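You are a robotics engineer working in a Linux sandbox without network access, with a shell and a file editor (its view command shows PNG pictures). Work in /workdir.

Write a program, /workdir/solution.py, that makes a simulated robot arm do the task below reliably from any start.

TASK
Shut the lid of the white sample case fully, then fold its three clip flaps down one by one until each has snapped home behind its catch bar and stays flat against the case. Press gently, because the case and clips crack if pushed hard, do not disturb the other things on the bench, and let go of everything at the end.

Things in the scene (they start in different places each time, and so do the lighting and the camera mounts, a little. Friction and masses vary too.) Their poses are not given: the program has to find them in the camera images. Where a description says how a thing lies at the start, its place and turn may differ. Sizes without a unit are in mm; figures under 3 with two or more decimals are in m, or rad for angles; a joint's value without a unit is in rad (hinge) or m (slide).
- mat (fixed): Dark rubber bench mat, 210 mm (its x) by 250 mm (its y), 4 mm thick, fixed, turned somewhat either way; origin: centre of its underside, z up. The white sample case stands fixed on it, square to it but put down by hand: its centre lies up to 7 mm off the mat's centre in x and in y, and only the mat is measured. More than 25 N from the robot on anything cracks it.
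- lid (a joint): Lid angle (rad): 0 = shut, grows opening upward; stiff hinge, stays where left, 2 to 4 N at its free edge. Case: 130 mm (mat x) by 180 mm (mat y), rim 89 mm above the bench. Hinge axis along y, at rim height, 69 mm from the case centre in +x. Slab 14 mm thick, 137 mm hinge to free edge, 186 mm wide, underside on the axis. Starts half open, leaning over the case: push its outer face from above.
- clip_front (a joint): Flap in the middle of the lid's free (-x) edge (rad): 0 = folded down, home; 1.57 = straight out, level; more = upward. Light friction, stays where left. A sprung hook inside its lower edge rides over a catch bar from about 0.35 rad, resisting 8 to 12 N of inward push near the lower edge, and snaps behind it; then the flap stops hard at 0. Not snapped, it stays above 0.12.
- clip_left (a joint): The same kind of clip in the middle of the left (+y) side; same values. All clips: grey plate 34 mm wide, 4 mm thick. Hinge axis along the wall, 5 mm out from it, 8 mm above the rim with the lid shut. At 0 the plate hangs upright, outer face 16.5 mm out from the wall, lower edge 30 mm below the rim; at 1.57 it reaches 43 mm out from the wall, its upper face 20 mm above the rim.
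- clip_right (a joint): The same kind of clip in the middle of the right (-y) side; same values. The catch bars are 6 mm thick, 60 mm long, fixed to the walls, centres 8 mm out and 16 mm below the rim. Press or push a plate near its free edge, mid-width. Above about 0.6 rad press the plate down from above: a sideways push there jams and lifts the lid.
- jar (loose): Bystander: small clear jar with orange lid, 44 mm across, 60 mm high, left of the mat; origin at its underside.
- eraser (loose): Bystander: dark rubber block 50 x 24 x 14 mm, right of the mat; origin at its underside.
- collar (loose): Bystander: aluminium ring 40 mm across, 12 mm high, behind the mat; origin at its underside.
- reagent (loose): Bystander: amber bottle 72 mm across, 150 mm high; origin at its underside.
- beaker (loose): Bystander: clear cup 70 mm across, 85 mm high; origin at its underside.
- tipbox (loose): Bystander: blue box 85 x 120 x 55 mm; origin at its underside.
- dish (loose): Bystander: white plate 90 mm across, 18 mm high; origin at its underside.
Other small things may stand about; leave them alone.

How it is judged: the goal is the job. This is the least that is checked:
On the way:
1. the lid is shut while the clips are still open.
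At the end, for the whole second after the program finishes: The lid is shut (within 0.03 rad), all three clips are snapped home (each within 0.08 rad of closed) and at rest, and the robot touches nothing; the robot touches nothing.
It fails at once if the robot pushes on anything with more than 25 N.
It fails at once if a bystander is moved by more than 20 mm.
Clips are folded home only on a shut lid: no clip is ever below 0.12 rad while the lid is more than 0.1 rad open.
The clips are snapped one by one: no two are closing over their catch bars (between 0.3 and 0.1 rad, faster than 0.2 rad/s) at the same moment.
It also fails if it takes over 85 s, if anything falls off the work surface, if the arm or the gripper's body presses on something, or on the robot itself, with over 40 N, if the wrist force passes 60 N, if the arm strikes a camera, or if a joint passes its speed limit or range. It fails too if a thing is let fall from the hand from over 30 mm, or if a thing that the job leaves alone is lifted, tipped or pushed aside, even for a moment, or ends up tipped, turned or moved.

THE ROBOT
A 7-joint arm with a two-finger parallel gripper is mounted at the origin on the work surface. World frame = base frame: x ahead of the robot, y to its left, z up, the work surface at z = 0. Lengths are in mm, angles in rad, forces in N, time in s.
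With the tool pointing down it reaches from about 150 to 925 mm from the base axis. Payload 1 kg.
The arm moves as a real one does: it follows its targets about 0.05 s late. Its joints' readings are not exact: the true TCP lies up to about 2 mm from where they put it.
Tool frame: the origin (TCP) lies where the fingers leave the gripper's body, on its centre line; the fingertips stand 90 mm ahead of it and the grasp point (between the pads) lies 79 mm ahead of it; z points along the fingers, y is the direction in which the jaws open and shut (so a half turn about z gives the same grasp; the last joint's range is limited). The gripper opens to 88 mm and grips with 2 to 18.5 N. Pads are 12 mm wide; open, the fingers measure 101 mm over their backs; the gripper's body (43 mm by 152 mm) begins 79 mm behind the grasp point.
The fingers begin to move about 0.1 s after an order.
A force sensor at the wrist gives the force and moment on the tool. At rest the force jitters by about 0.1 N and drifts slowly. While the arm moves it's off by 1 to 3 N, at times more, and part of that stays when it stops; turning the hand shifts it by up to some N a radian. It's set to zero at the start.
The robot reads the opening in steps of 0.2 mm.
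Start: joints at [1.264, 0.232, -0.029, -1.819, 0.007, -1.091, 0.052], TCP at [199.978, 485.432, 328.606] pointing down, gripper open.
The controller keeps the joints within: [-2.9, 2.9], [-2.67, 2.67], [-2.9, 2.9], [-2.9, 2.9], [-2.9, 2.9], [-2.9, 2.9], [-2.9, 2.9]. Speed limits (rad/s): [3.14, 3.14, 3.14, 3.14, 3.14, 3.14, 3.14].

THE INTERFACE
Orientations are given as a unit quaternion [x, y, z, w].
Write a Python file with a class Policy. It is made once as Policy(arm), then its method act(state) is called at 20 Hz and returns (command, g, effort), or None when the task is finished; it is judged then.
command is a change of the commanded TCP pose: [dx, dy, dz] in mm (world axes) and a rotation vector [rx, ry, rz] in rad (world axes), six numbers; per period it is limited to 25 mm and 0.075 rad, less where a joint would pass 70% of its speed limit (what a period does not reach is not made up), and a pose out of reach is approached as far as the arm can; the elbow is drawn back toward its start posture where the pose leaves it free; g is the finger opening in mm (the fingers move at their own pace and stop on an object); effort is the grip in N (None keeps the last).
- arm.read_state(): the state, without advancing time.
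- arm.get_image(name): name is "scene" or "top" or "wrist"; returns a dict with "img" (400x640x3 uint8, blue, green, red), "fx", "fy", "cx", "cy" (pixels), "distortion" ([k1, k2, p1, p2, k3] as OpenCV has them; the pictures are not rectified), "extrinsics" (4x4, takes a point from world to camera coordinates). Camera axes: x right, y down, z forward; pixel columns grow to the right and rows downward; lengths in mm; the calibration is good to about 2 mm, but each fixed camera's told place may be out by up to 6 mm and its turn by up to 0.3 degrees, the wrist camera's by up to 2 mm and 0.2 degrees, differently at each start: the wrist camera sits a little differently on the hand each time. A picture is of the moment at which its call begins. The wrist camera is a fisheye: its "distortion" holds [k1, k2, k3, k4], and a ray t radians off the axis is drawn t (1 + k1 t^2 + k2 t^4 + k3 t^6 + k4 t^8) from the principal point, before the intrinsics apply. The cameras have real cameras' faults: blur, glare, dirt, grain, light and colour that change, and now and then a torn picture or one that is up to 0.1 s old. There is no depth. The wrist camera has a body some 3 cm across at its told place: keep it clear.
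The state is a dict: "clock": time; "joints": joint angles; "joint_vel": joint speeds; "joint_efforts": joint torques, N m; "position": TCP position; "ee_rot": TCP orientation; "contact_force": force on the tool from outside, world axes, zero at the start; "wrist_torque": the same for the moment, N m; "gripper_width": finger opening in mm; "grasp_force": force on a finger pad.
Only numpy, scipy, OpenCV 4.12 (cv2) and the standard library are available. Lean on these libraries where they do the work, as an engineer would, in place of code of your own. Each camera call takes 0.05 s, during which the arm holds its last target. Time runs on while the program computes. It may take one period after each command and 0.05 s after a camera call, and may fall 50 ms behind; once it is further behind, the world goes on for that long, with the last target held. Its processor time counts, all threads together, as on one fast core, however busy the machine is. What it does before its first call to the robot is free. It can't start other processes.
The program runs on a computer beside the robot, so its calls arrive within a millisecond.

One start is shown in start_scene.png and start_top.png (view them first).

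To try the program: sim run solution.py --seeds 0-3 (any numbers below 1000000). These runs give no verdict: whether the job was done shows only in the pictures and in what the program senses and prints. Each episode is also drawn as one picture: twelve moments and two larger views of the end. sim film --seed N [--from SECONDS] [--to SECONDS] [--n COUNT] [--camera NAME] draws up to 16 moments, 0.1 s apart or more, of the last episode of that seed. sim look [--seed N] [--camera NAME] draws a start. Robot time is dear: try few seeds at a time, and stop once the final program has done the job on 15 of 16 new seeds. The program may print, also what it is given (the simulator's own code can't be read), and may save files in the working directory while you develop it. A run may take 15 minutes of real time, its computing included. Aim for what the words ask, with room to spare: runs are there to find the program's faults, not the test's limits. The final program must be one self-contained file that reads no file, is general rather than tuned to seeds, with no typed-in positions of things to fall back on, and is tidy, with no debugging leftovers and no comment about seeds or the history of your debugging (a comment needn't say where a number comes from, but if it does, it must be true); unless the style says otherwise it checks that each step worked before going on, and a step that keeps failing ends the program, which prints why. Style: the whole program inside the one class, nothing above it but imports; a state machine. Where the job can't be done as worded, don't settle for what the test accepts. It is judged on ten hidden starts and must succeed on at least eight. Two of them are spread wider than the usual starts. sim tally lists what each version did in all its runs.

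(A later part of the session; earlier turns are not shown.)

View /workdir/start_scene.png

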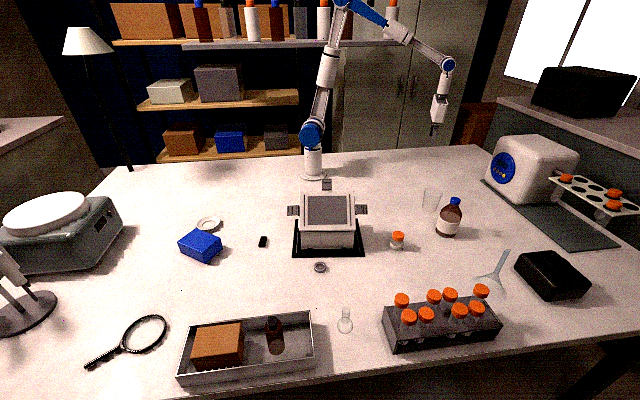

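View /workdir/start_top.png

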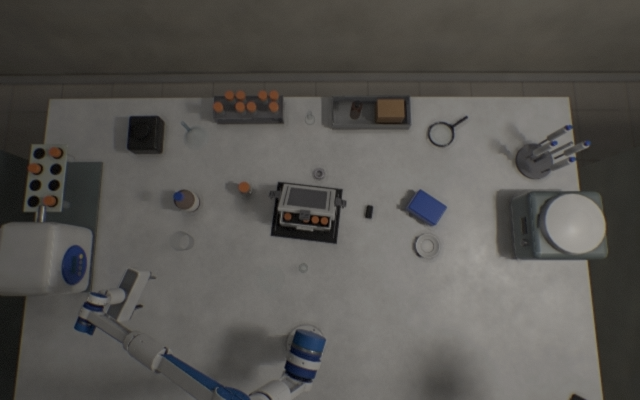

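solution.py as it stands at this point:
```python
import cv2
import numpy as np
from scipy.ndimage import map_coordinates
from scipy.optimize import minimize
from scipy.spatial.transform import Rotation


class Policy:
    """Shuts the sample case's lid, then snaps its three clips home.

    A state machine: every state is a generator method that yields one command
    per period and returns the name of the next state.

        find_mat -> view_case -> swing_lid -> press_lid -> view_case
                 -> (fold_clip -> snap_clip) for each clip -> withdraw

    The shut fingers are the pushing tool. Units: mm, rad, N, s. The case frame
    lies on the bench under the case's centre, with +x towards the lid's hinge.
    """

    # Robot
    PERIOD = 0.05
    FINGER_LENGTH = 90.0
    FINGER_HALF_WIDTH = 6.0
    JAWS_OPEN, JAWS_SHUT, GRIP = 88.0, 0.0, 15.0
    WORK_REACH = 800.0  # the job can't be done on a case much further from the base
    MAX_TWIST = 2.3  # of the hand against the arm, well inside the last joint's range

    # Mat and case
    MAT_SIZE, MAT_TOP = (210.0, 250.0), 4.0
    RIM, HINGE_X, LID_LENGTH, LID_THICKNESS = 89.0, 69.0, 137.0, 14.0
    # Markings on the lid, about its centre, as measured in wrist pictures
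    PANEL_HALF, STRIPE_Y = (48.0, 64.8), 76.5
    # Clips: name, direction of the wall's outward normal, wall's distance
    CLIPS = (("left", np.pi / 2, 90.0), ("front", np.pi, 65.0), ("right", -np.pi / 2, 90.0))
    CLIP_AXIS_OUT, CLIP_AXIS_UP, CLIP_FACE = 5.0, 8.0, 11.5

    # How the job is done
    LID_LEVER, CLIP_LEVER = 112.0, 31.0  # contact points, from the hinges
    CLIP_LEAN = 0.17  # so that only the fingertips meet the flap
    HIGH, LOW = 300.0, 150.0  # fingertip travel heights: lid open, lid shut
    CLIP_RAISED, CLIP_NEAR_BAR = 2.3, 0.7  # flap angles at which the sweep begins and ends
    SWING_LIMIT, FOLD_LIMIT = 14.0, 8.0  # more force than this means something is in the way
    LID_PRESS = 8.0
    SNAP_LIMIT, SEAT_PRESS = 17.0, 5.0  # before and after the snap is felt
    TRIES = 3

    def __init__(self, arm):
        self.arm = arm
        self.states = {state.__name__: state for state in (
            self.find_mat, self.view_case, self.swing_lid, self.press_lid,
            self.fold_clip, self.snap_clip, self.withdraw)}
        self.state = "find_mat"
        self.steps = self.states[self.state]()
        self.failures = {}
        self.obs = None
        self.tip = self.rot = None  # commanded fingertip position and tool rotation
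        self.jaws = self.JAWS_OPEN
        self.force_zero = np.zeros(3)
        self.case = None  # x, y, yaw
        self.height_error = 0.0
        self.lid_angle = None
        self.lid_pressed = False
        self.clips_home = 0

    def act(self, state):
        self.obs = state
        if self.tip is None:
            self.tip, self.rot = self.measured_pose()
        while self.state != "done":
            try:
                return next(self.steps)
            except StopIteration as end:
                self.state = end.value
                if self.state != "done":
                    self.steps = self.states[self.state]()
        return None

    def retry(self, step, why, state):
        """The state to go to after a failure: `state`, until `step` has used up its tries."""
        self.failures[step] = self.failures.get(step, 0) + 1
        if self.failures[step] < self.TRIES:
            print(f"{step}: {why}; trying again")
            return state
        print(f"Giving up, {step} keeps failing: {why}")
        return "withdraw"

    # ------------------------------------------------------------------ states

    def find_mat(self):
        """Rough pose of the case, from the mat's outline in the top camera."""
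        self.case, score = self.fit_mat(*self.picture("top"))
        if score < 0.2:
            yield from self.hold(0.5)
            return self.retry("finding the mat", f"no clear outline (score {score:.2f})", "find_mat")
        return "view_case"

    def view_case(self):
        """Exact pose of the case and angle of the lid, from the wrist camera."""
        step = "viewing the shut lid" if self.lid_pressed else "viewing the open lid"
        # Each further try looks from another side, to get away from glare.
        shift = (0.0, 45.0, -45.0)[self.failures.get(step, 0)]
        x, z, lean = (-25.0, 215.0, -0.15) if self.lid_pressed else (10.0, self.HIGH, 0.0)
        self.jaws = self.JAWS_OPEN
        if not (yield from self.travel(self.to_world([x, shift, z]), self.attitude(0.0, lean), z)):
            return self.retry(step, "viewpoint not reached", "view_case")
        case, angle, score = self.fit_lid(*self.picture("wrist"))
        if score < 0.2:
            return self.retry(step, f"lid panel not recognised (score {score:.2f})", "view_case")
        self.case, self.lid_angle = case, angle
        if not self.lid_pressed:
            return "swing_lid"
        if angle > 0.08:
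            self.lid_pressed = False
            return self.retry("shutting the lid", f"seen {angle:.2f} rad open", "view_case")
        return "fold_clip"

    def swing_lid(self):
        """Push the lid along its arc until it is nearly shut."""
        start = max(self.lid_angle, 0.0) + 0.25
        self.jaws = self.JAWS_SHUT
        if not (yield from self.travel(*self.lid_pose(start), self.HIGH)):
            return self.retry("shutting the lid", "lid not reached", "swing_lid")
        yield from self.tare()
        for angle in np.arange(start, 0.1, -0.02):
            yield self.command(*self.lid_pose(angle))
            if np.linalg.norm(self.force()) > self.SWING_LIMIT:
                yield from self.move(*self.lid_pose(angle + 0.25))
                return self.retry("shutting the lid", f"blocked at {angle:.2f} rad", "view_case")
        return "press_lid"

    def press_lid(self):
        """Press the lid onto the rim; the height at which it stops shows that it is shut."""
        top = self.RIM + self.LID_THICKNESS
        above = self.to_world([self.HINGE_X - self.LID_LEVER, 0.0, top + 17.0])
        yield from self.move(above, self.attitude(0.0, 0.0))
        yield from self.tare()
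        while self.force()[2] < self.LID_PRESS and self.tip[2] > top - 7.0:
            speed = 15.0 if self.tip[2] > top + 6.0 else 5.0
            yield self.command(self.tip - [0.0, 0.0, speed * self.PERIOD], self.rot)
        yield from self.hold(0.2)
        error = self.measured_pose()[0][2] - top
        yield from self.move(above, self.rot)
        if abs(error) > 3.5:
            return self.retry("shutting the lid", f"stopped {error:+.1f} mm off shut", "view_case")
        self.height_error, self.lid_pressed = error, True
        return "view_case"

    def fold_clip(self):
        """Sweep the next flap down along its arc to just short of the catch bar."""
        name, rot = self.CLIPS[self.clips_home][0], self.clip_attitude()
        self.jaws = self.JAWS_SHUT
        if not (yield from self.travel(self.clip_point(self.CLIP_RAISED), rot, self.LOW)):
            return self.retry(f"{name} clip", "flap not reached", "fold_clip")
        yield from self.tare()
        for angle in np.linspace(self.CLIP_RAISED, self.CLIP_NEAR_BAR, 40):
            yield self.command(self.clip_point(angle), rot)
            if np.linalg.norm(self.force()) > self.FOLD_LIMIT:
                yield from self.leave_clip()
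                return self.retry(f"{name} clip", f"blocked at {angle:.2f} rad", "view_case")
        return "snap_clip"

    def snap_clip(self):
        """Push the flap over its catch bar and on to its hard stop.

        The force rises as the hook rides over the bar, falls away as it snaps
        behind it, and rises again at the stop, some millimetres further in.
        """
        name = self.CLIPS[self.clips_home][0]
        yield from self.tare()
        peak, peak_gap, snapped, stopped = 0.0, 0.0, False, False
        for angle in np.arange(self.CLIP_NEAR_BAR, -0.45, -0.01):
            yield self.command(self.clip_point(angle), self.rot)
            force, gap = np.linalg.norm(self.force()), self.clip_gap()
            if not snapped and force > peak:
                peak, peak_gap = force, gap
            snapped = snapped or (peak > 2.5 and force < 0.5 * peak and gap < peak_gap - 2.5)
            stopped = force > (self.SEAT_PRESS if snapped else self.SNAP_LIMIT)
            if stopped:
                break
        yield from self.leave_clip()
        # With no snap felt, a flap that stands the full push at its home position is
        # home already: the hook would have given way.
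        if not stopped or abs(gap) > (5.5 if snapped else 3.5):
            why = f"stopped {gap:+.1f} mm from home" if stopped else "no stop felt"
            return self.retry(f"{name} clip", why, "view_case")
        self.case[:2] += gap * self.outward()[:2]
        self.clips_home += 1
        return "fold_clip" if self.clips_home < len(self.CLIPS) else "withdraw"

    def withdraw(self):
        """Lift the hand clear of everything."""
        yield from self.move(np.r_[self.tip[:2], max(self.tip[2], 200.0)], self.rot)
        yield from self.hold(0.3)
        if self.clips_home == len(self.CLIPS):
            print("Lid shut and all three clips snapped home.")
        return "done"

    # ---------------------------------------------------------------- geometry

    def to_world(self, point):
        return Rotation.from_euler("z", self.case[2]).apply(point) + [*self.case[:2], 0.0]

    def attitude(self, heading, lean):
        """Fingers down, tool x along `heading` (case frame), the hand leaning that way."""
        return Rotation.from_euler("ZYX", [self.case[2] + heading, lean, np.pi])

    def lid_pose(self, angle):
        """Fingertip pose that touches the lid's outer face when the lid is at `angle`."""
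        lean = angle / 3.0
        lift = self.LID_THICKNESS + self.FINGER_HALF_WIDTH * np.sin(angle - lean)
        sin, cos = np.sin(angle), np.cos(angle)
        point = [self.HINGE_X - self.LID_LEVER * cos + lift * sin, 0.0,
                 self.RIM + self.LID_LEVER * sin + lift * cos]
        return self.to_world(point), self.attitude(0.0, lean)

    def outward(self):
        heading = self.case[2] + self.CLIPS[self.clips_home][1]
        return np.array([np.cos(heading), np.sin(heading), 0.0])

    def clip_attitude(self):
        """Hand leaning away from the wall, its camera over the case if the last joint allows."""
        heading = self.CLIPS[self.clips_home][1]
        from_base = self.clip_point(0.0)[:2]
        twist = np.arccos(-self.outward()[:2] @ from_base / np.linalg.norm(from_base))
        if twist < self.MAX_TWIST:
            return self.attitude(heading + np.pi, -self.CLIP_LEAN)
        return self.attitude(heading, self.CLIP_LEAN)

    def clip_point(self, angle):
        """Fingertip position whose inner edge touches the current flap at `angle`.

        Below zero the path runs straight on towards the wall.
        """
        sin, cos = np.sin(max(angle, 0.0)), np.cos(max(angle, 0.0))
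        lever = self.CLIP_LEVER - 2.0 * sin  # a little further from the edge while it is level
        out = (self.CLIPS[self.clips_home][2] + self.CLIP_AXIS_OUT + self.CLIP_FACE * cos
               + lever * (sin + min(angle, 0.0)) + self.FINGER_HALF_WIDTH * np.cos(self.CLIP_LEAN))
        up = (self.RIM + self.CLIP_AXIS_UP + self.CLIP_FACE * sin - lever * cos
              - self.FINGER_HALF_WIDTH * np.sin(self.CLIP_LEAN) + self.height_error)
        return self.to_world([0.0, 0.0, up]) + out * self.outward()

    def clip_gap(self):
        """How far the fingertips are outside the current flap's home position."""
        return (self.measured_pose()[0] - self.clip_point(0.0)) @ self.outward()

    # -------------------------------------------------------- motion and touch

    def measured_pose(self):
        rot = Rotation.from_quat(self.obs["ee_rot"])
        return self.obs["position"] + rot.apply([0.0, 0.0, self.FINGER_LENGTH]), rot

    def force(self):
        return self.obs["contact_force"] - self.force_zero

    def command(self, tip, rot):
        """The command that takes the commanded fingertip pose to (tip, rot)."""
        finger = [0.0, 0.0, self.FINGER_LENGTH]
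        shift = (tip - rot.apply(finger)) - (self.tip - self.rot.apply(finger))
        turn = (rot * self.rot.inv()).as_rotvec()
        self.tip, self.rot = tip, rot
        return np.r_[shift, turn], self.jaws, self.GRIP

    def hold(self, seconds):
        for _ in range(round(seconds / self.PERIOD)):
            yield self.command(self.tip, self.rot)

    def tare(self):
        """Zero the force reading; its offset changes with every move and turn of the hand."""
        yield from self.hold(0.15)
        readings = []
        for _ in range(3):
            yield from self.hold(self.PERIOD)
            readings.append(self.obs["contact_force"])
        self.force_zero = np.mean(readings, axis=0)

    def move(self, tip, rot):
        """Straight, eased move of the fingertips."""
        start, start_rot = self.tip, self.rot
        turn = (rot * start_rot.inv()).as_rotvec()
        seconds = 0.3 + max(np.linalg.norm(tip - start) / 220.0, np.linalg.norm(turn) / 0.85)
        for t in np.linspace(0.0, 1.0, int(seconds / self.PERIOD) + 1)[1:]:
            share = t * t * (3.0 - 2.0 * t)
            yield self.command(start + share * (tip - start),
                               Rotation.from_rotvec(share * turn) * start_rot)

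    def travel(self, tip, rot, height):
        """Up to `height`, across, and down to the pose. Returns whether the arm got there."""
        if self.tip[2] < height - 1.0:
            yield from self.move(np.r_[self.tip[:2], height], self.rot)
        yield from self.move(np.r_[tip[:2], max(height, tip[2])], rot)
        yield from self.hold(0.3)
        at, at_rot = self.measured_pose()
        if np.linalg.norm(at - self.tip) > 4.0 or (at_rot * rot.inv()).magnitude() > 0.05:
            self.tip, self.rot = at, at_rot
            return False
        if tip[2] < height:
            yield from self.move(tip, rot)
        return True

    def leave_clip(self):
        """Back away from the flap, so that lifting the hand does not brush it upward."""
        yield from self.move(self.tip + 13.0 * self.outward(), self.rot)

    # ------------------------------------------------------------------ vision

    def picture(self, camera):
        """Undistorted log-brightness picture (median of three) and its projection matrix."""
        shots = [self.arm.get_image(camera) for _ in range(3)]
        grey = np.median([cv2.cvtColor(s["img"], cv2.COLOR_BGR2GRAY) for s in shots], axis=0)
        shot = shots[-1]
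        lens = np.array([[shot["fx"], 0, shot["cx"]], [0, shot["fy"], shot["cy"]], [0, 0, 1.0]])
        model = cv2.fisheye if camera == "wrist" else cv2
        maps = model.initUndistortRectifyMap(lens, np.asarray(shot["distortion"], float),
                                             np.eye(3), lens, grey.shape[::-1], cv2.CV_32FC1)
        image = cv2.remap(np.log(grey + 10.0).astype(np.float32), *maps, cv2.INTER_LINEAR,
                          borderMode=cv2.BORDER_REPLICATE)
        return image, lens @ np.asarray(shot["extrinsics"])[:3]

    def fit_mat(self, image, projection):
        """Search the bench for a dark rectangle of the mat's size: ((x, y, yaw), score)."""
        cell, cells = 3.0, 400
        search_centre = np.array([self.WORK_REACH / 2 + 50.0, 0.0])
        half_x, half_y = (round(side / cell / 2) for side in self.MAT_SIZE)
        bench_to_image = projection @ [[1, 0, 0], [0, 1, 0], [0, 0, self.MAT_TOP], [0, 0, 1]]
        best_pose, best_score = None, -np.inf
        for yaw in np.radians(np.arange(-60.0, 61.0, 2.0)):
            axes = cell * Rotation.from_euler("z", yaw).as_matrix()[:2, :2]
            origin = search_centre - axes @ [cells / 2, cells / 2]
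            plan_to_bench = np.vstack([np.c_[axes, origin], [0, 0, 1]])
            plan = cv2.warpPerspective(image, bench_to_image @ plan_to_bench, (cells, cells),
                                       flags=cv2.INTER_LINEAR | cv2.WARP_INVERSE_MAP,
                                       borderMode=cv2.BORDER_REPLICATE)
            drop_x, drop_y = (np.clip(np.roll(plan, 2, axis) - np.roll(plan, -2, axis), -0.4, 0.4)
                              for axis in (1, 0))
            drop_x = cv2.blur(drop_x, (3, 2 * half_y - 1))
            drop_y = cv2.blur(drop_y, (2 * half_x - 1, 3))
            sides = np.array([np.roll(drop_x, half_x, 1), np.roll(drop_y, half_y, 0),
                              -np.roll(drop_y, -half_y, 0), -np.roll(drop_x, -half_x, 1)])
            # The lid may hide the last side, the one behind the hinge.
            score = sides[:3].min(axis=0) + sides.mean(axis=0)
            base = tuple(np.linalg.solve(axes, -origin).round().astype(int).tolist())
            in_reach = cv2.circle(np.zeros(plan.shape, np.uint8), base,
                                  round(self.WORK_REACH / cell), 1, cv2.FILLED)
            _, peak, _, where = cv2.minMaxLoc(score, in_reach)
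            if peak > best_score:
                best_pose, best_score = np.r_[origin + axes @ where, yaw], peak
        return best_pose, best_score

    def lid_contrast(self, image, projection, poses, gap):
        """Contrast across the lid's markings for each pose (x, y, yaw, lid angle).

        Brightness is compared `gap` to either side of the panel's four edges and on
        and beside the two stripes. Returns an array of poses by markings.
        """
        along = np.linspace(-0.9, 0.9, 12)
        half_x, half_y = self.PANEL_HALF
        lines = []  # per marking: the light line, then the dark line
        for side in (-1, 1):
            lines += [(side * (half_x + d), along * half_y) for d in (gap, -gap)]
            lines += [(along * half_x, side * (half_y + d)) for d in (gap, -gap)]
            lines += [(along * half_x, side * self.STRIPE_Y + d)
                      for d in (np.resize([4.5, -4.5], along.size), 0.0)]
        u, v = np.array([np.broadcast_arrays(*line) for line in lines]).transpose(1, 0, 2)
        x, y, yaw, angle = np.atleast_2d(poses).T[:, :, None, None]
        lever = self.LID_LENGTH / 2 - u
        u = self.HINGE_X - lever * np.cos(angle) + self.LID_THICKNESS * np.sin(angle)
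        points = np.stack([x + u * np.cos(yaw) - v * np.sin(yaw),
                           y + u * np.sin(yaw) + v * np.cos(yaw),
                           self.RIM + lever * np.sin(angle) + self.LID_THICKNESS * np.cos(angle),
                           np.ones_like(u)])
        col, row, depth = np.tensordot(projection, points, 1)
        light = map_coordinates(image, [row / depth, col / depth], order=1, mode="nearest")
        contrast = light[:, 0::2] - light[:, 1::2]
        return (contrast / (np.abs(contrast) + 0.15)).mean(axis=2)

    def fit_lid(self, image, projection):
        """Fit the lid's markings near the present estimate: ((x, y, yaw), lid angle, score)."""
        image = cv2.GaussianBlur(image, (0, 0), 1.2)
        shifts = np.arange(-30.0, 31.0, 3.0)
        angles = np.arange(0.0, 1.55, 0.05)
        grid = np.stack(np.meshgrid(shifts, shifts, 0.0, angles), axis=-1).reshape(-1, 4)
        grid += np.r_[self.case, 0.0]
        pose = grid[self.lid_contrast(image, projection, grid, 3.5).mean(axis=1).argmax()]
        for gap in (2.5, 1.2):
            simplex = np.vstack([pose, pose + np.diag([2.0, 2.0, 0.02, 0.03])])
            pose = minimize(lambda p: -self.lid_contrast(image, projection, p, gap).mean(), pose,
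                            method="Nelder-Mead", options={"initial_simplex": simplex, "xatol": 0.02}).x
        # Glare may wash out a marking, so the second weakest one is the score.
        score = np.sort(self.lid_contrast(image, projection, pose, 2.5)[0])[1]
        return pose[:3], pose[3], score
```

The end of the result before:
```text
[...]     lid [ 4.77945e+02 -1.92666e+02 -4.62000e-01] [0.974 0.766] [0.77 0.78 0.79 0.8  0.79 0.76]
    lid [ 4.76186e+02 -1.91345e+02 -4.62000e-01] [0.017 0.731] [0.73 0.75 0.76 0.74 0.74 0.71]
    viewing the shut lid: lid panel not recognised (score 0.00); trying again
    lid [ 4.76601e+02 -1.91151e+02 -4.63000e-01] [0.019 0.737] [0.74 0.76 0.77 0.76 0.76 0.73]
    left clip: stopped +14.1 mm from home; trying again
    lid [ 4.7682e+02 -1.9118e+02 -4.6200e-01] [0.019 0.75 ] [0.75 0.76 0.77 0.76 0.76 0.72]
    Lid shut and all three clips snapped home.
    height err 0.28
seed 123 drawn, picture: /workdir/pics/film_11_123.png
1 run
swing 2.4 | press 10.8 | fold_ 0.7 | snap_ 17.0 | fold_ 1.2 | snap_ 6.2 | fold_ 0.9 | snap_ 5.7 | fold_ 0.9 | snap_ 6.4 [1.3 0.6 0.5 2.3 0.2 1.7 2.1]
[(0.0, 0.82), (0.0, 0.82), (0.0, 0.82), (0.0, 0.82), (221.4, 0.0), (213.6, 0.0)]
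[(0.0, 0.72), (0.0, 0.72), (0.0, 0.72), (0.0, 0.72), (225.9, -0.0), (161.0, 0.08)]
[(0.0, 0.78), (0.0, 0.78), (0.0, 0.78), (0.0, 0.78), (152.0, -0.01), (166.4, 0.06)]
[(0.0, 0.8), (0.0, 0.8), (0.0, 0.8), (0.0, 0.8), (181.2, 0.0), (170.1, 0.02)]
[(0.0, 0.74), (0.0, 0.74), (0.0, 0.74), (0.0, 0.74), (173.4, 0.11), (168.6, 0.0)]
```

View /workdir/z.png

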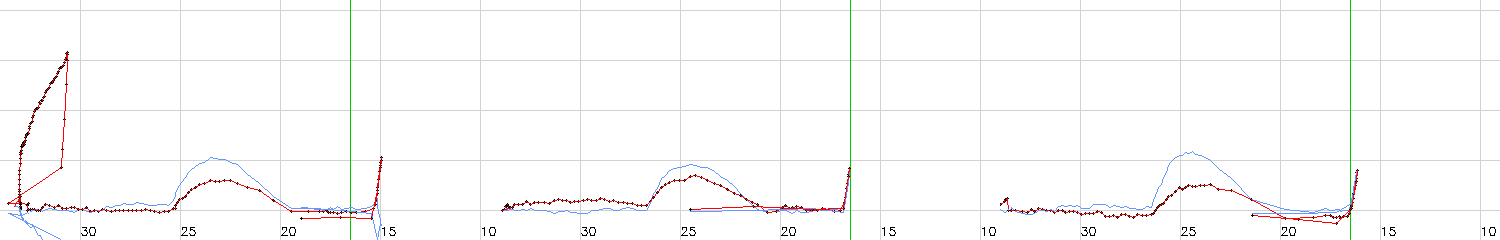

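```bash
cd /workdir; sed -i 's/self.CLIP_LEVER - 2.0 \* sin/self.CLIP_LEVER - 4.0 * sin/' solution.py; sed -n 1,290p solution.py; sim run solution.py --seeds 2000-2007
```

```text
import cv2
import numpy as np
from scipy.ndimage import map_coordinates
from scipy.optimize import minimize
from scipy.spatial.transform import Rotation


class Policy:
    """Shuts the sample case's lid, then snaps its three clips home.

    A state machine: every state is a generator method that yields one command
    per period and returns the name of the next state.

        find_mat -> view_case -> swing_lid -> press_lid -> view_case
                 -> (fold_clip -> snap_clip) for each clip -> withdraw

    The shut fingers are the pushing tool. Units: mm, rad, N, s. The case frame
    lies on the bench under the case's centre, with +x towards the lid's hinge.
    """

    # Robot
    PERIOD = 0.05
    FINGER_LENGTH = 90.0
    FINGER_HALF_WIDTH = 6.0
    JAWS_OPEN, JAWS_SHUT, GRIP = 88.0, 0.0, 15.0
    WORK_REACH = 800.0  # the job can't be done on a case much further from the base
    MAX_TWIST = 2.3  # of the hand against the arm, well inside the last joint's range

    # Mat and case
    MAT_SIZE, MAT_TOP = (210.0, 250.0), 4.0
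    RIM, HINGE_X, LID_LENGTH, LID_THICKNESS = 89.0, 69.0, 137.0, 14.0
    # Markings on the lid, about its centre, as measured in wrist pictures
    PANEL_HALF, STRIPE_Y = (48.0, 64.8), 76.5
    # Clips: name, direction of the wall's outward normal, wall's distance
    CLIPS = (("left", np.pi / 2, 90.0), ("front", np.pi, 65.0), ("right", -np.pi / 2, 90.0))
    CLIP_AXIS_OUT, CLIP_AXIS_UP, CLIP_FACE = 5.0, 8.0, 11.5

    # How the job is done
    LID_LEVER, CLIP_LEVER = 112.0, 31.0  # contact points, from the hinges
    CLIP_LEAN = 0.17  # so that only the fingertips meet the flap
    HIGH, LOW = 300.0, 150.0  # fingertip travel heights: lid open, lid shut
    CLIP_RAISED, CLIP_NEAR_BAR = 2.3, 0.7  # flap angles at which the sweep begins and ends
    SWING_LIMIT, FOLD_LIMIT = 14.0, 8.0  # more force than this means something is in the way
    LID_PRESS = 8.0
    SNAP_LIMIT, SEAT_PRESS = 17.0, 5.0  # before and after the snap is felt
    TRIES = 3

    def __init__(self, arm):
        self.arm = arm
        self.states = {state.__name__: state for state in (
            self.find_mat, self.view_case, self.swing_lid, self.press_lid,
            self.fold_clip, self.snap_clip, self.withdraw)}
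        self.state = "find_mat"
        self.steps = self.states[self.state]()
        self.failures = {}
        self.obs = None
        self.tip = self.rot = None  # commanded fingertip position and tool rotation
        self.jaws = self.JAWS_OPEN
        self.force_zero = np.zeros(3)
        self.case = None  # x, y, yaw
        self.height_error = 0.0
        self.lid_angle = None
        self.lid_pressed = False
        self.clips_home = 0

    def act(self, state):
        self.obs = state
        if self.tip is None:
            self.tip, self.rot = self.measured_pose()
        while self.state != "done":
            try:
                return next(self.steps)
            except StopIteration as end:
                self.state = end.value
                if self.state != "done":
                    self.steps = self.states[self.state]()
        return None

    def retry(self, step, why, state):
        """The state to go to after a failure: `state`, until `step` has used up its tries."""
        self.failures[step] = self.failures.get(step, 0) + 1
        if self.failures[step] < self.TRIES:
            print(f"{step}: {why}; trying again")
            return state
        print(f"Giving up, {step} keeps failing: {why}")
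        return "withdraw"

    # ------------------------------------------------------------------ states

    def find_mat(self):
        """Rough pose of the case, from the mat's outline in the top camera."""
        self.case, score = self.fit_mat(*self.picture("top"))
        if score < 0.2:
            yield from self.hold(0.5)
            return self.retry("finding the mat", f"no clear outline (score {score:.2f})", "find_mat")
        return "view_case"

    def view_case(self):
        """Exact pose of the case and angle of the lid, from the wrist camera."""
        step = "viewing the shut lid" if self.lid_pressed else "viewing the open lid"
        # Each further try looks from another side, to get away from glare.
        shift = (0.0, 45.0, -45.0)[self.failures.get(step, 0)]
        x, z, lean = (-25.0, 215.0, -0.15) if self.lid_pressed else (10.0, self.HIGH, 0.0)
        self.jaws = self.JAWS_OPEN
        if not (yield from self.travel(self.to_world([x, shift, z]), self.attitude(0.0, lean), z)):
            return self.retry(step, "viewpoint not reached", "view_case")
        case, angle, score = self.fit_lid(*self.picture("wrist"))
        if score < 0.2:
            return self.retry(step, f"lid panel not recognised (score {score:.2f})", "view_case")
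        self.case, self.lid_angle = case, angle
        if not self.lid_pressed:
            return "swing_lid"
        if angle > 0.08:
            self.lid_pressed = False
            return self.retry("shutting the lid", f"seen {angle:.2f} rad open", "view_case")
        return "fold_clip"

    def swing_lid(self):
        """Push the lid along its arc until it is nearly shut."""
        start = max(self.lid_angle, 0.0) + 0.25
        self.jaws = self.JAWS_SHUT
        if not (yield from self.travel(*self.lid_pose(start), self.HIGH)):
            return self.retry("shutting the lid", "lid not reached", "swing_lid")
        yield from self.tare()
        for angle in np.arange(start, 0.1, -0.02):
            yield self.command(*self.lid_pose(angle))
            if np.linalg.norm(self.force()) > self.SWING_LIMIT:
                yield from self.move(*self.lid_pose(angle + 0.25))
                return self.retry("shutting the lid", f"blocked at {angle:.2f} rad", "view_case")
        return "press_lid"

    def press_lid(self):
        """Press the lid onto the rim; the height at which it stops shows that it is shut."""
        top = self.RIM + self.LID_THICKNESS
        above = self.to_world([self.HINGE_X - self.LID_LEVER, 0.0, top + 17.0])
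        yield from self.move(above, self.attitude(0.0, 0.0))
        yield from self.tare()
        while self.force()[2] < self.LID_PRESS and self.tip[2] > top - 7.0:
            speed = 15.0 if self.tip[2] > top + 6.0 else 5.0
            yield self.command(self.tip - [0.0, 0.0, speed * self.PERIOD], self.rot)
        yield from self.hold(0.2)
        error = self.measured_pose()[0][2] - top
        yield from self.move(above, self.rot)
        if abs(error) > 3.5:
            return self.retry("shutting the lid", f"stopped {error:+.1f} mm off shut", "view_case")
        self.height_error, self.lid_pressed = error, True
        return "view_case"

    def fold_clip(self):
        """Sweep the next flap down along its arc to just short of the catch bar."""
        name, rot = self.CLIPS[self.clips_home][0], self.clip_attitude()
        self.jaws = self.JAWS_SHUT
        if not (yield from self.travel(self.clip_point(self.CLIP_RAISED), rot, self.LOW)):
            return self.retry(f"{name} clip", "flap not reached", "fold_clip")
        yield from self.tare()
        for angle in np.linspace(self.CLIP_RAISED, self.CLIP_NEAR_BAR, 40):
            yield self.command(self.clip_point(angle), rot)
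            if np.linalg.norm(self.force()) > self.FOLD_LIMIT:
                yield from self.leave_clip()
                return self.retry(f"{name} clip", f"blocked at {angle:.2f} rad", "view_case")
        return "snap_clip"

    def snap_clip(self):
        """Push the flap over its catch bar and on to its hard stop.

        The force rises as the hook rides over the bar, falls away as it snaps
        behind it, and rises again at the stop, some millimetres further in.
        """
        name = self.CLIPS[self.clips_home][0]
        yield from self.tare()
        peak, peak_gap, snapped, stopped = 0.0, 0.0, False, False
        for angle in np.arange(self.CLIP_NEAR_BAR, -0.45, -0.01):
            yield self.command(self.clip_point(angle), self.rot)
            force, gap = np.linalg.norm(self.force()), self.clip_gap()
            if not snapped and force > peak:
                peak, peak_gap = force, gap
            snapped = snapped or (peak > 2.5 and force < 0.5 * peak and gap < peak_gap - 2.5)
            stopped = force > (self.SEAT_PRESS if snapped else self.SNAP_LIMIT)
            if stopped:
                break
        yield from self.leave_clip()
        # With no snap felt, a flap that stands the full push at its home position is
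        # home already: the hook would have given way.
        if not stopped or abs(gap) > (5.5 if snapped else 3.5):
            why = f"stopped {gap:+.1f} mm from home" if stopped else "no stop felt"
            return self.retry(f"{name} clip", why, "view_case")
        self.case[:2] += gap * self.outward()[:2]
        self.clips_home += 1
        return "fold_clip" if self.clips_home < len(self.CLIPS) else "withdraw"

    def withdraw(self):
        """Lift the hand clear of everything."""
        yield from self.move(np.r_[self.tip[:2], max(self.tip[2], 200.0)], self.rot)
        yield from self.hold(0.3)
        if self.clips_home == len(self.CLIPS):
            print("Lid shut and all three clips snapped home.")
        return "done"

    # ---------------------------------------------------------------- geometry

    def to_world(self, point):
        return Rotation.from_euler("z", self.case[2]).apply(point) + [*self.case[:2], 0.0]

    def attitude(self, heading, lean):
        """Fingers down, tool x along `heading` (case frame), the hand leaning that way."""
        return Rotation.from_euler("ZYX", [self.case[2] + heading, lean, np.pi])

    def lid_pose(self, angle):
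        """Fingertip pose that touches the lid's outer face when the lid is at `angle`."""
        lean = angle / 3.0
        lift = self.LID_THICKNESS + self.FINGER_HALF_WIDTH * np.sin(angle - lean)
        sin, cos = np.sin(angle), np.cos(angle)
        point = [self.HINGE_X - self.LID_LEVER * cos + lift * sin, 0.0,
                 self.RIM + self.LID_LEVER * sin + lift * cos]
        return self.to_world(point), self.attitude(0.0, lean)

    def outward(self):
        heading = self.case[2] + self.CLIPS[self.clips_home][1]
        return np.array([np.cos(heading), np.sin(heading), 0.0])

    def clip_attitude(self):
        """Hand leaning away from the wall, its camera over the case if the last joint allows."""
        heading = self.CLIPS[self.clips_home][1]
        from_base = self.clip_point(0.0)[:2]
        twist = np.arccos(-self.outward()[:2] @ from_base / np.linalg.norm(from_base))
        if twist < self.MAX_TWIST:
            return self.attitude(heading + np.pi, -self.CLIP_LEAN)
        return self.attitude(heading, self.CLIP_LEAN)

    def clip_point(self, angle):
        """Fingertip position whose inner edge touches the current flap at `angle`.

        Below zero the path runs straight on towards the wall.
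        """
        sin, cos = np.sin(max(angle, 0.0)), np.cos(max(angle, 0.0))
        lever = self.CLIP_LEVER - 4.0 * sin  # a little further from the edge while it is level
        out = (self.CLIPS[self.clips_home][2] + self.CLIP_AXIS_OUT + self.CLIP_FACE * cos
               + lever * (sin + min(angle, 0.0)) + self.FINGER_HALF_WIDTH * np.cos(self.CLIP_LEAN))
        up = (self.RIM + self.CLIP_AXIS_UP + self.CLIP_FACE * sin - lever * cos
              - self.FINGER_HALF_WIDTH * np.sin(self.CLIP_LEAN) + self.height_error)
        return self.to_world([0.0, 0.0, up]) + out * self.outward()

    def clip_gap(self):
        """How far the fingertips are outside the current flap's home position."""
        return (self.measured_pose()[0] - self.clip_point(0.0)) @ self.outward()

    # -------------------------------------------------------- motion and touch

    def measured_pose(self):
        rot = Rotation.from_quat(self.obs["ee_rot"])
        return self.obs["position"] + rot.apply([0.0, 0.0, self.FINGER_LENGTH]), rot

    def force(self):
        return self.obs["contact_force"] - self.force_zero

    def command(self, tip, rot):
        """The command that takes the commanded fingertip pose to (tip, rot)."""
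        finger = [0.0, 0.0, self.FINGER_LENGTH]
        shift = (tip - rot.apply(finger)) - (self.tip - self.rot.apply(finger))
        turn = (rot * self.rot.inv()).as_rotvec()
        self.tip, self.rot = tip, rot
        return np.r_[shift, turn], self.jaws, self.GRIP

    def hold(self, seconds):
        for _ in range(round(seconds / self.PERIOD)):
            yield self.command(self.tip, self.rot)

    def tare(self):
        """Zero the force reading; its offset changes with every move and turn of the hand."""
        yield from self.hold(0.15)
        readings = []
        for _ in range(3):
            yield from self.hold(self.PERIOD)
            readings.append(self.obs["contact_force"])
        self.force_zero = np.mean(readings, axis=0)

    def move(self, tip, rot):
        """Straight, eased move of the fingertips."""
        start, start_rot = self.tip, self.rot
        turn = (rot * start_rot.inv()).as_rotvec()
        seconds = 0.3 + max(np.linalg.norm(tip - start) / 220.0, np.linalg.norm(turn) / 0.85)
        for t in np.linspace(0.0, 1.0, int(seconds / self.PERIOD) + 1)[1:]:
            share = t * t * (3.0 - 2.0 * t)
            yield self.command(start + share * (tip - start),
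                               Rotation.from_rotvec(share * turn) * start_rot)

    def travel(self, tip, rot, height):
        """Up to `height`, across, and down to the pose. Returns whether the arm got there."""
        if self.tip[2] < height - 1.0:
            yield from self.move(np.r_[self.tip[:2], height], self.rot)
seed 2000: ran (46.78 s, 0.38 s of it while the program computed)
  peaks (forces smoothed over 0.04 s; joint_speed as a share of its limit): {'wrist_N': 10.88, 'joint_speed': 0.45}
  printed:
    Lid shut and all three clips snapped home.
seed 2001: ran (48.77 s, 0.32 s of it while the program computed)
  peaks (forces smoothed over 0.04 s; joint_speed as a share of its limit): {'wrist_N': 11.91, 'joint_speed': 0.45}
  printed:
    Lid shut and all three clips snapped home.
seed 2002: ran (46.68 s, 0.53 s of it while the program computed)
  peaks (forces smoothed over 0.04 s; joint_speed as a share of its limit): {'wrist_N': 10.98, 'joint_speed': 0.55}
  printed:
    Lid shut and all three clips snapped home.
seed 2003: ran (46.23 s, 0.38 s of it while the program computed)
  peaks (forces smoothed over 0.04 s; joint_speed as a share of its limit): {'wrist_N': 11.03, 'joint_speed': 0.53}
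  printed:
    Lid shut and all three clips snapped home.
seed 2004: ran (47.38 s, 0.63 s of it while the program computed)
  peaks (forces smoothed over 0.04 s; joint_speed as a share of its limit): {'wrist_N': 12.25, 'joint_speed': 0.48}
  printed:
    Lid shut and all three clips snapped home.
seed 2005: ran (47.15 s, 0.5 s of it while the program computed)
  peaks (forces smoothed over 0.04 s; joint_speed as a share of its limit): {'wrist_N': 10.67, 'joint_speed': 0.5}
  printed:
    Lid shut and all three clips snapped home.
seed 2006: ran (48.03 s, 0.48 s of it while the program computed)
  peaks (forces smoothed over 0.04 s; joint_speed as a share of its limit): {'wrist_N': 10.24, 'joint_speed': 0.44}
  printed:
    Lid shut and all three clips snapped home.
seed 2007: ran (47.68 s, 0.48 s of it while the program computed)
  peaks (forces smoothed over 0.04 s; joint_speed as a share of its limit): {'wrist_N': 9.11, 'joint_speed': 0.49}
  printed:
    Lid shut and all three clips snapped home.
seed 2000 drawn, picture: /workdir/pics/film_19_2000.png
seed 2001 drawn, picture: /workdir/pics/film_19_2001.png
seed 2002 drawn, picture: /workdir/pics/film_19_2002.png
seed 2003 drawn, picture: /workdir/pics/film_19_2003.png
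seed 2004 drawn, picture: /workdir/pics/film_19_2004.png
seed 2005 drawn, picture: /workdir/pics/film_19_2005.png
seed 2006 drawn, picture: /workdir/pics/film_19_2006.png
seed 2007 drawn, picture: /workdir/pics/film_19_2007.png
8 run
```

```bash
cd /workdir; sim run solution.py --seeds 2008-2015 | grep -v printed; python3 -c "
import cv2,numpy as np,glob
F=[glob.glob('pics/film_*_%d.png'%s)[-1] for s in range(2000,2016)]
I=[cv2.imread(f) for f in F]
W=[cv2.resize(i[675:1000,100:520],None,fx=.95,fy=.95) for i in I]
cv2.imwrite('z.png',np.vstack([np.hstack(W[i:i+4]) for i in range(0,16,4)]))
S=[cv2.resize(np.vstack([i[70:190,50:270],i[520:640,950:1170]]),None,fx=1.8,fy=1.8,interpolation=cv2.INTER_CUBIC) for i in I]
cv2.imwrite('z2.png',np.vstack([np.hstack(S[i:i+4]) for i in range(0,16,4)]))
"; sim tally
```

View /workdir/z.png

View /workdir/z2.png

```text
seed 2008: ran (47.61 s, 0.36 s of it while the program computed)
  peaks (forces smoothed over 0.04 s; joint_speed as a share of its limit): {'wrist_N': 11.05, 'joint_speed': 0.48}
    Lid shut and all three clips snapped home.
seed 2009: ran (47.43 s, 0.62 s of it while the program computed)
  peaks (forces smoothed over 0.04 s; joint_speed as a share of its limit): {'wrist_N': 11.72, 'joint_speed': 0.5}
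    Lid shut and all three clips snapped home.
seed 2010: ran (47.79 s, 0.49 s of it while the program computed)
  peaks (forces smoothed over 0.04 s; joint_speed as a share of its limit): {'wrist_N': 10.13, 'joint_speed': 0.45}
    Lid shut and all three clips snapped home.
seed 2011: ran (47.12 s, 0.62 s of it while the program computed)
  peaks (forces smoothed over 0.04 s; joint_speed as a share of its limit): {'wrist_N': 11.81, 'joint_speed': 0.46}
    Lid shut and all three clips snapped home.
seed 2012: ran (47.62 s, 0.57 s of it while the program computed)
  peaks (forces smoothed over 0.04 s; joint_speed as a share of its limit): {'wrist_N': 12.43, 'joint_speed': 0.47}
    Lid shut and all three clips snapped home.
seed 2013: ran (47.98 s, 0.53 s of it while the program computed)
  peaks (forces smoothed over 0.04 s; joint_speed as a share of its limit): {'wrist_N': 10.43, 'joint_speed': 0.48}
    Lid shut and all three clips snapped home.
seed 2014: ran (47.3 s, 0.5 s of it while the program computed)
  peaks (forces smoothed over 0.04 s; joint_speed as a share of its limit): {'wrist_N': 11.25, 'joint_speed': 0.45}
    Lid shut and all three clips snapped home.
seed 2015: ran (47.06 s, 0.51 s of it while the program computed)
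  peaks (forces smoothed over 0.04 s; joint_speed as a share of its limit): {'wrist_N': 10.21, 'joint_speed': 0.53}
    Lid shut and all three clips snapped home.
seed 2008 drawn, picture: /workdir/pics/film_27_2008.png
seed 2009 drawn, picture: /workdir/pics/film_27_2009.png
seed 2010 drawn, picture: /workdir/pics/film_27_2010.png
seed 2011 drawn, picture: /workdir/pics/film_27_2011.png
seed 2012 drawn, picture: /workdir/pics/film_27_2012.png
seed 2013 drawn, picture: /workdir/pics/film_27_2013.png
seed 2014 drawn, picture: /workdir/pics/film_27_2014.png
seed 2015 drawn, picture: /workdir/pics/film_27_2015.png
8 run
version 1, dev/probe0.py: 2 runs, on seeds 0-1; peak wrist force 0 N, highest fall 0 mm, largest shift of a thing to be left alone 0 mm
version 2, dev/probe1.py: 1 runs, on seeds 0; peak wrist force 8 N, highest fall 0 mm, largest shift of a thing to be left alone 0 mm
version 3, dev/logged.py: 1 runs, on seeds 1; peak wrist force 21 N, highest fall 0 mm, largest shift of a thing to be left alone 0 mm
version 4, dev/logged.py: 4 runs, on seeds 2-5; peak wrist force 12 N, highest fall 0 mm, largest shift of a thing to be left alone 0 mm
version 5, dev/logged.py: 2 runs, on seeds 119,129; peak wrist force 12 N, highest fall 0 mm, largest shift of a thing to be left alone 0 mm
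version 6, dev/fault.py: 1 runs, on seeds 123; peak wrist force 18 N, highest fall 0 mm, largest shift of a thing to be left alone 0 mm
version 7, solution.py as it stands: 16 runs, on seeds 2000-2015; peak wrist force 12 N, highest fall 0 mm, largest shift of a thing to be left alone 0 mm
```

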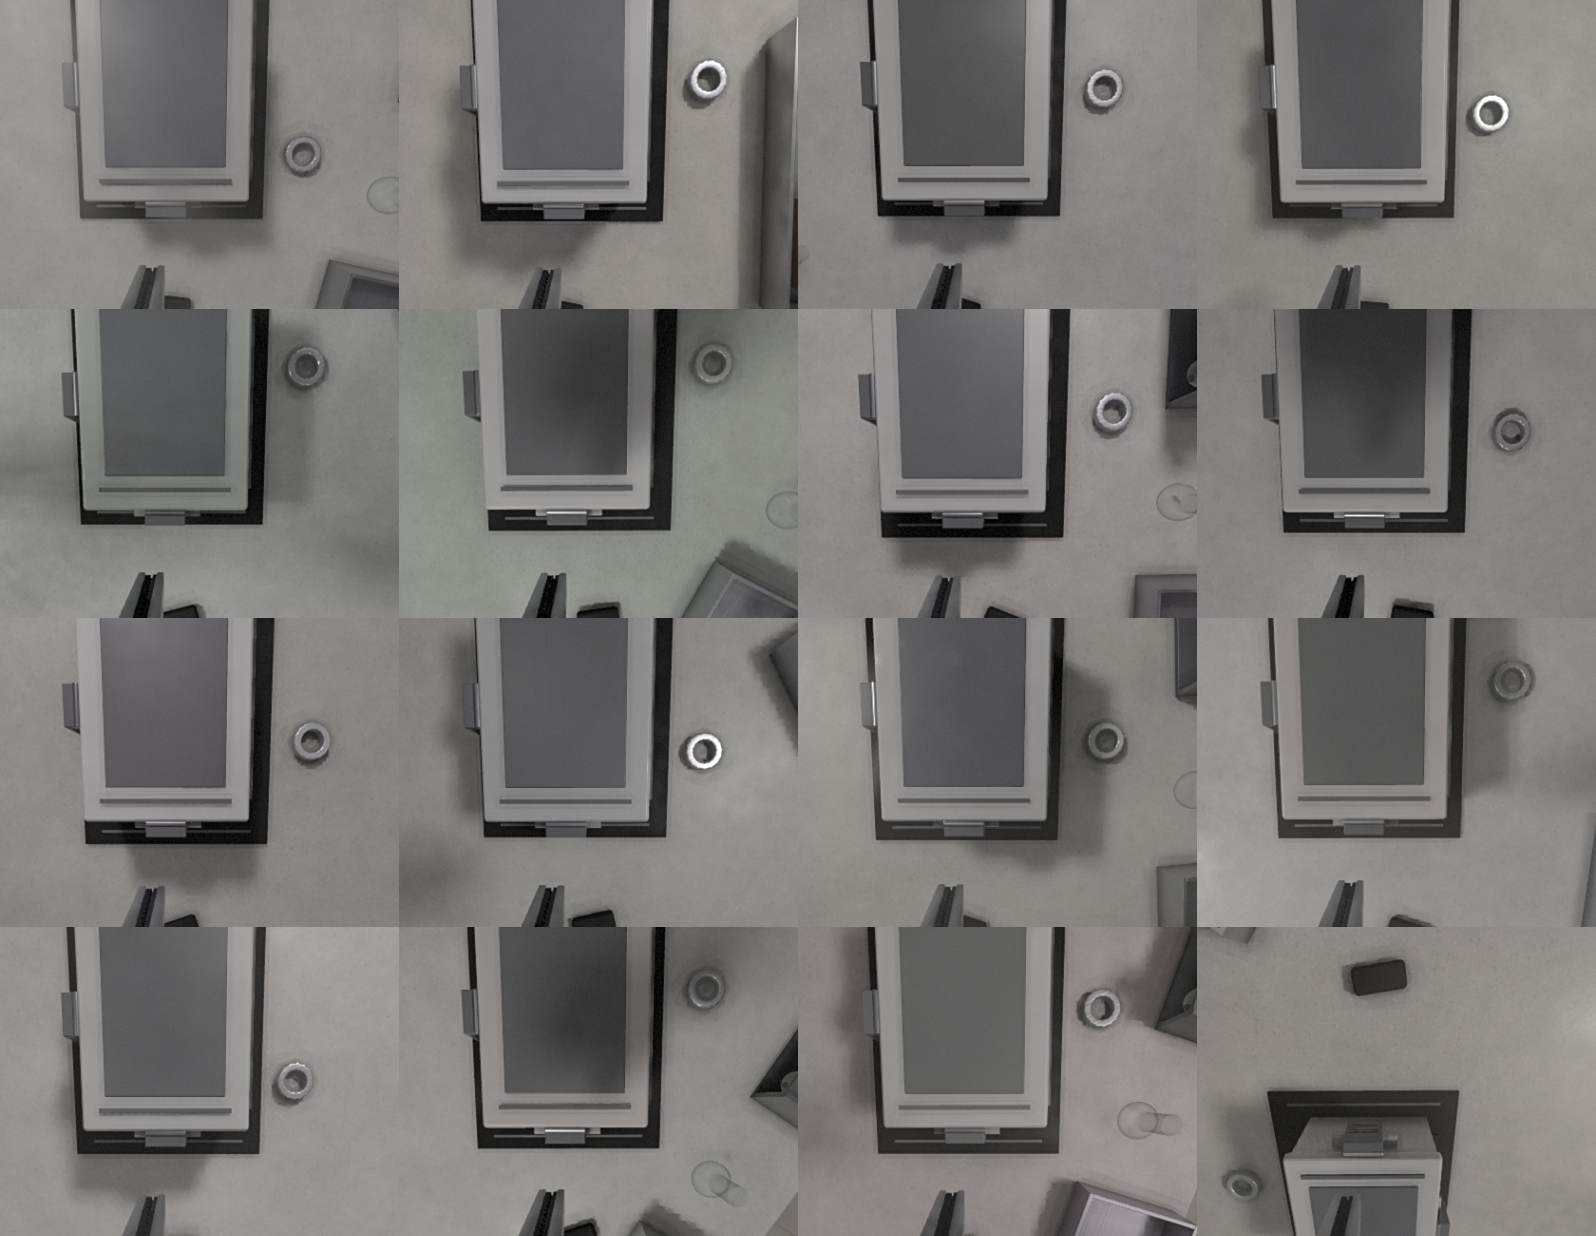

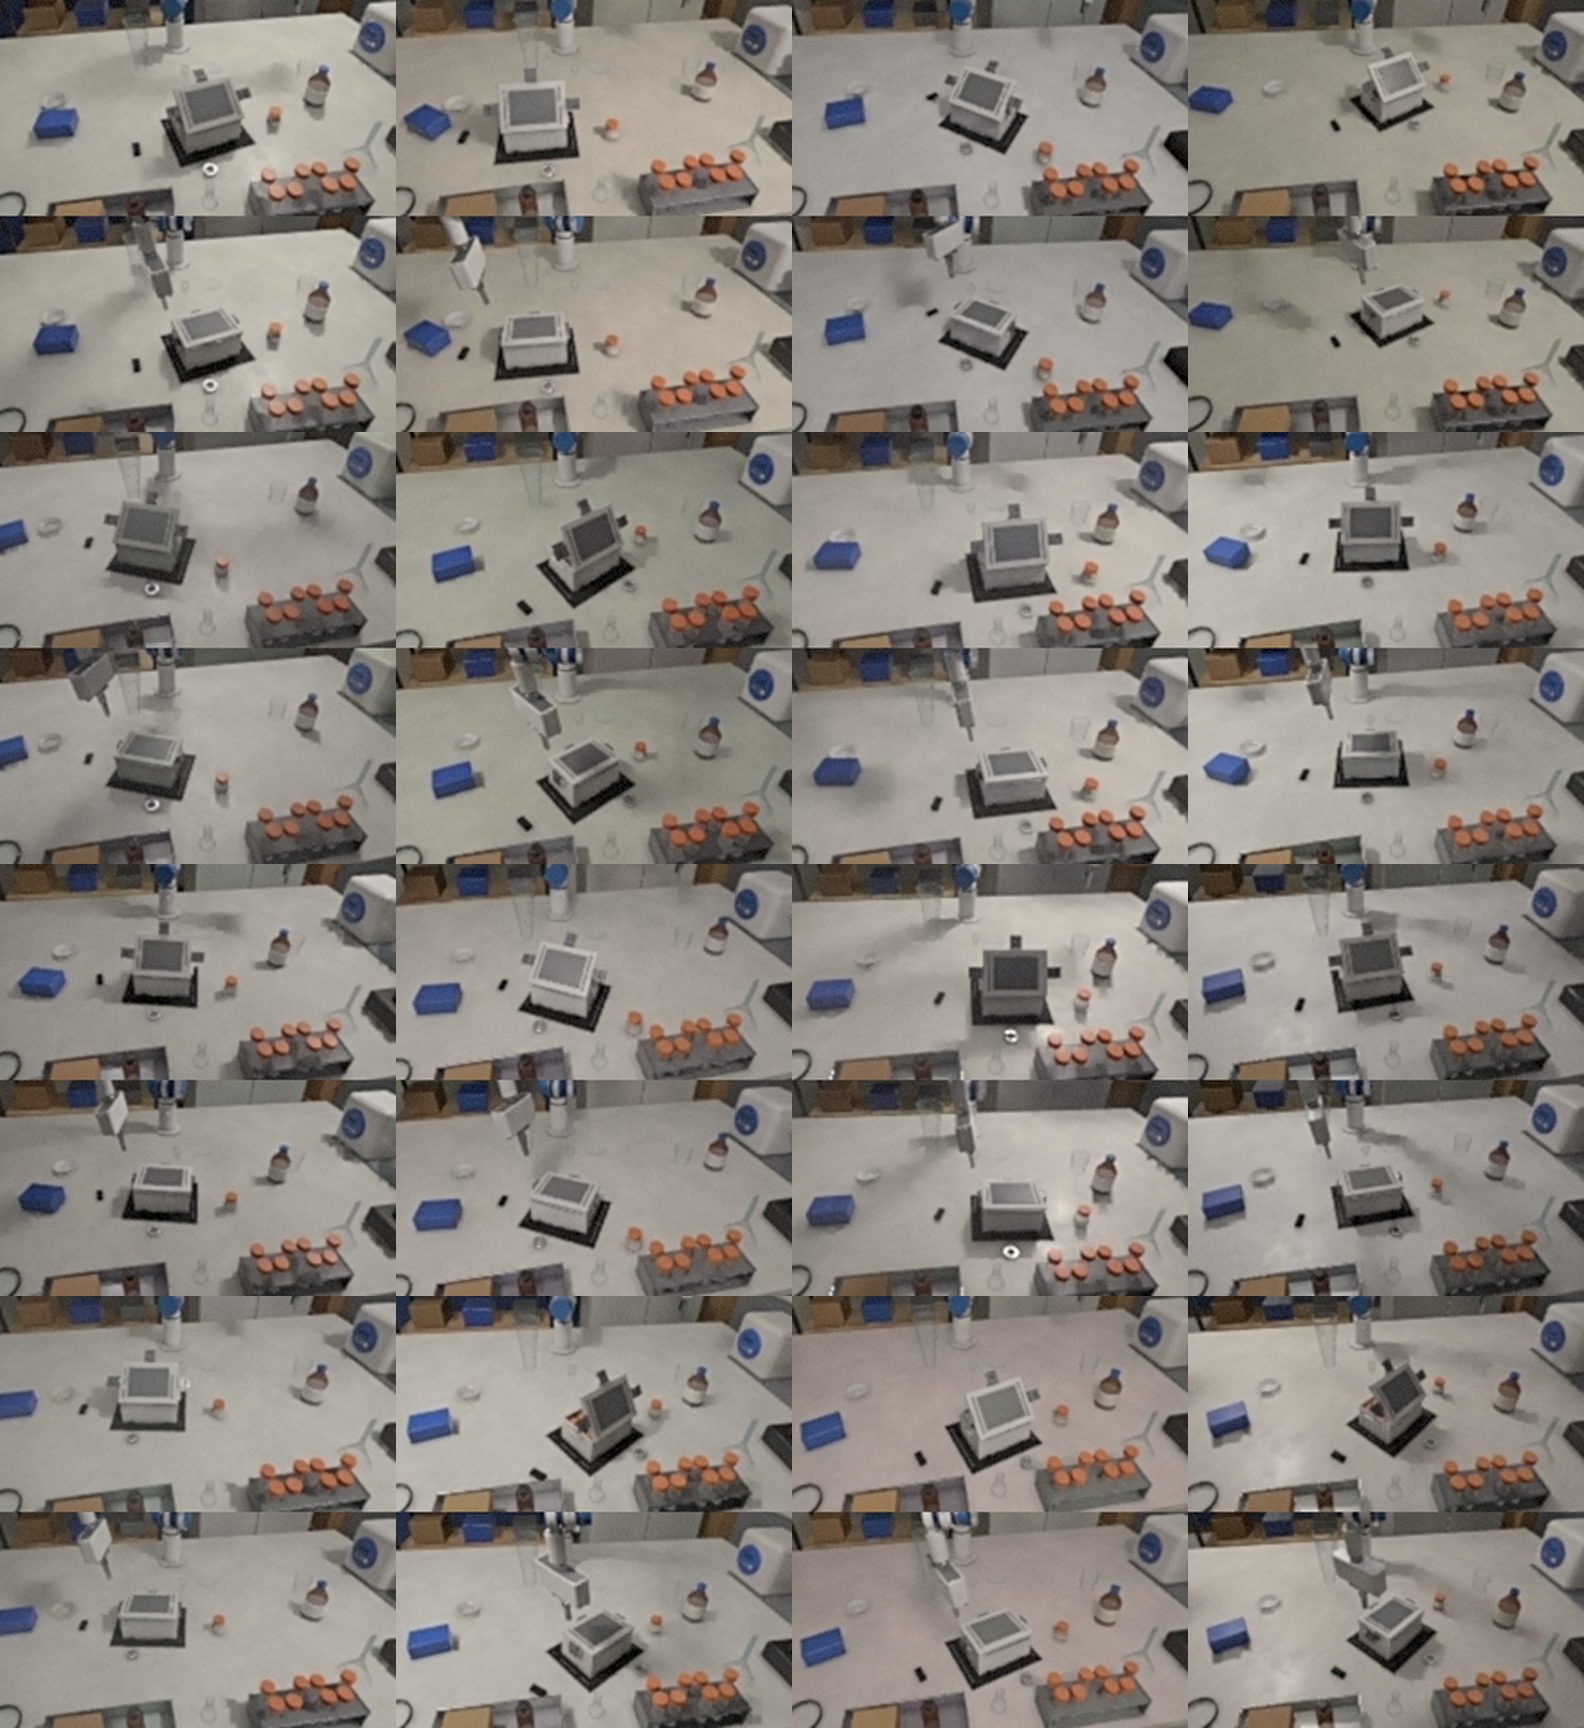

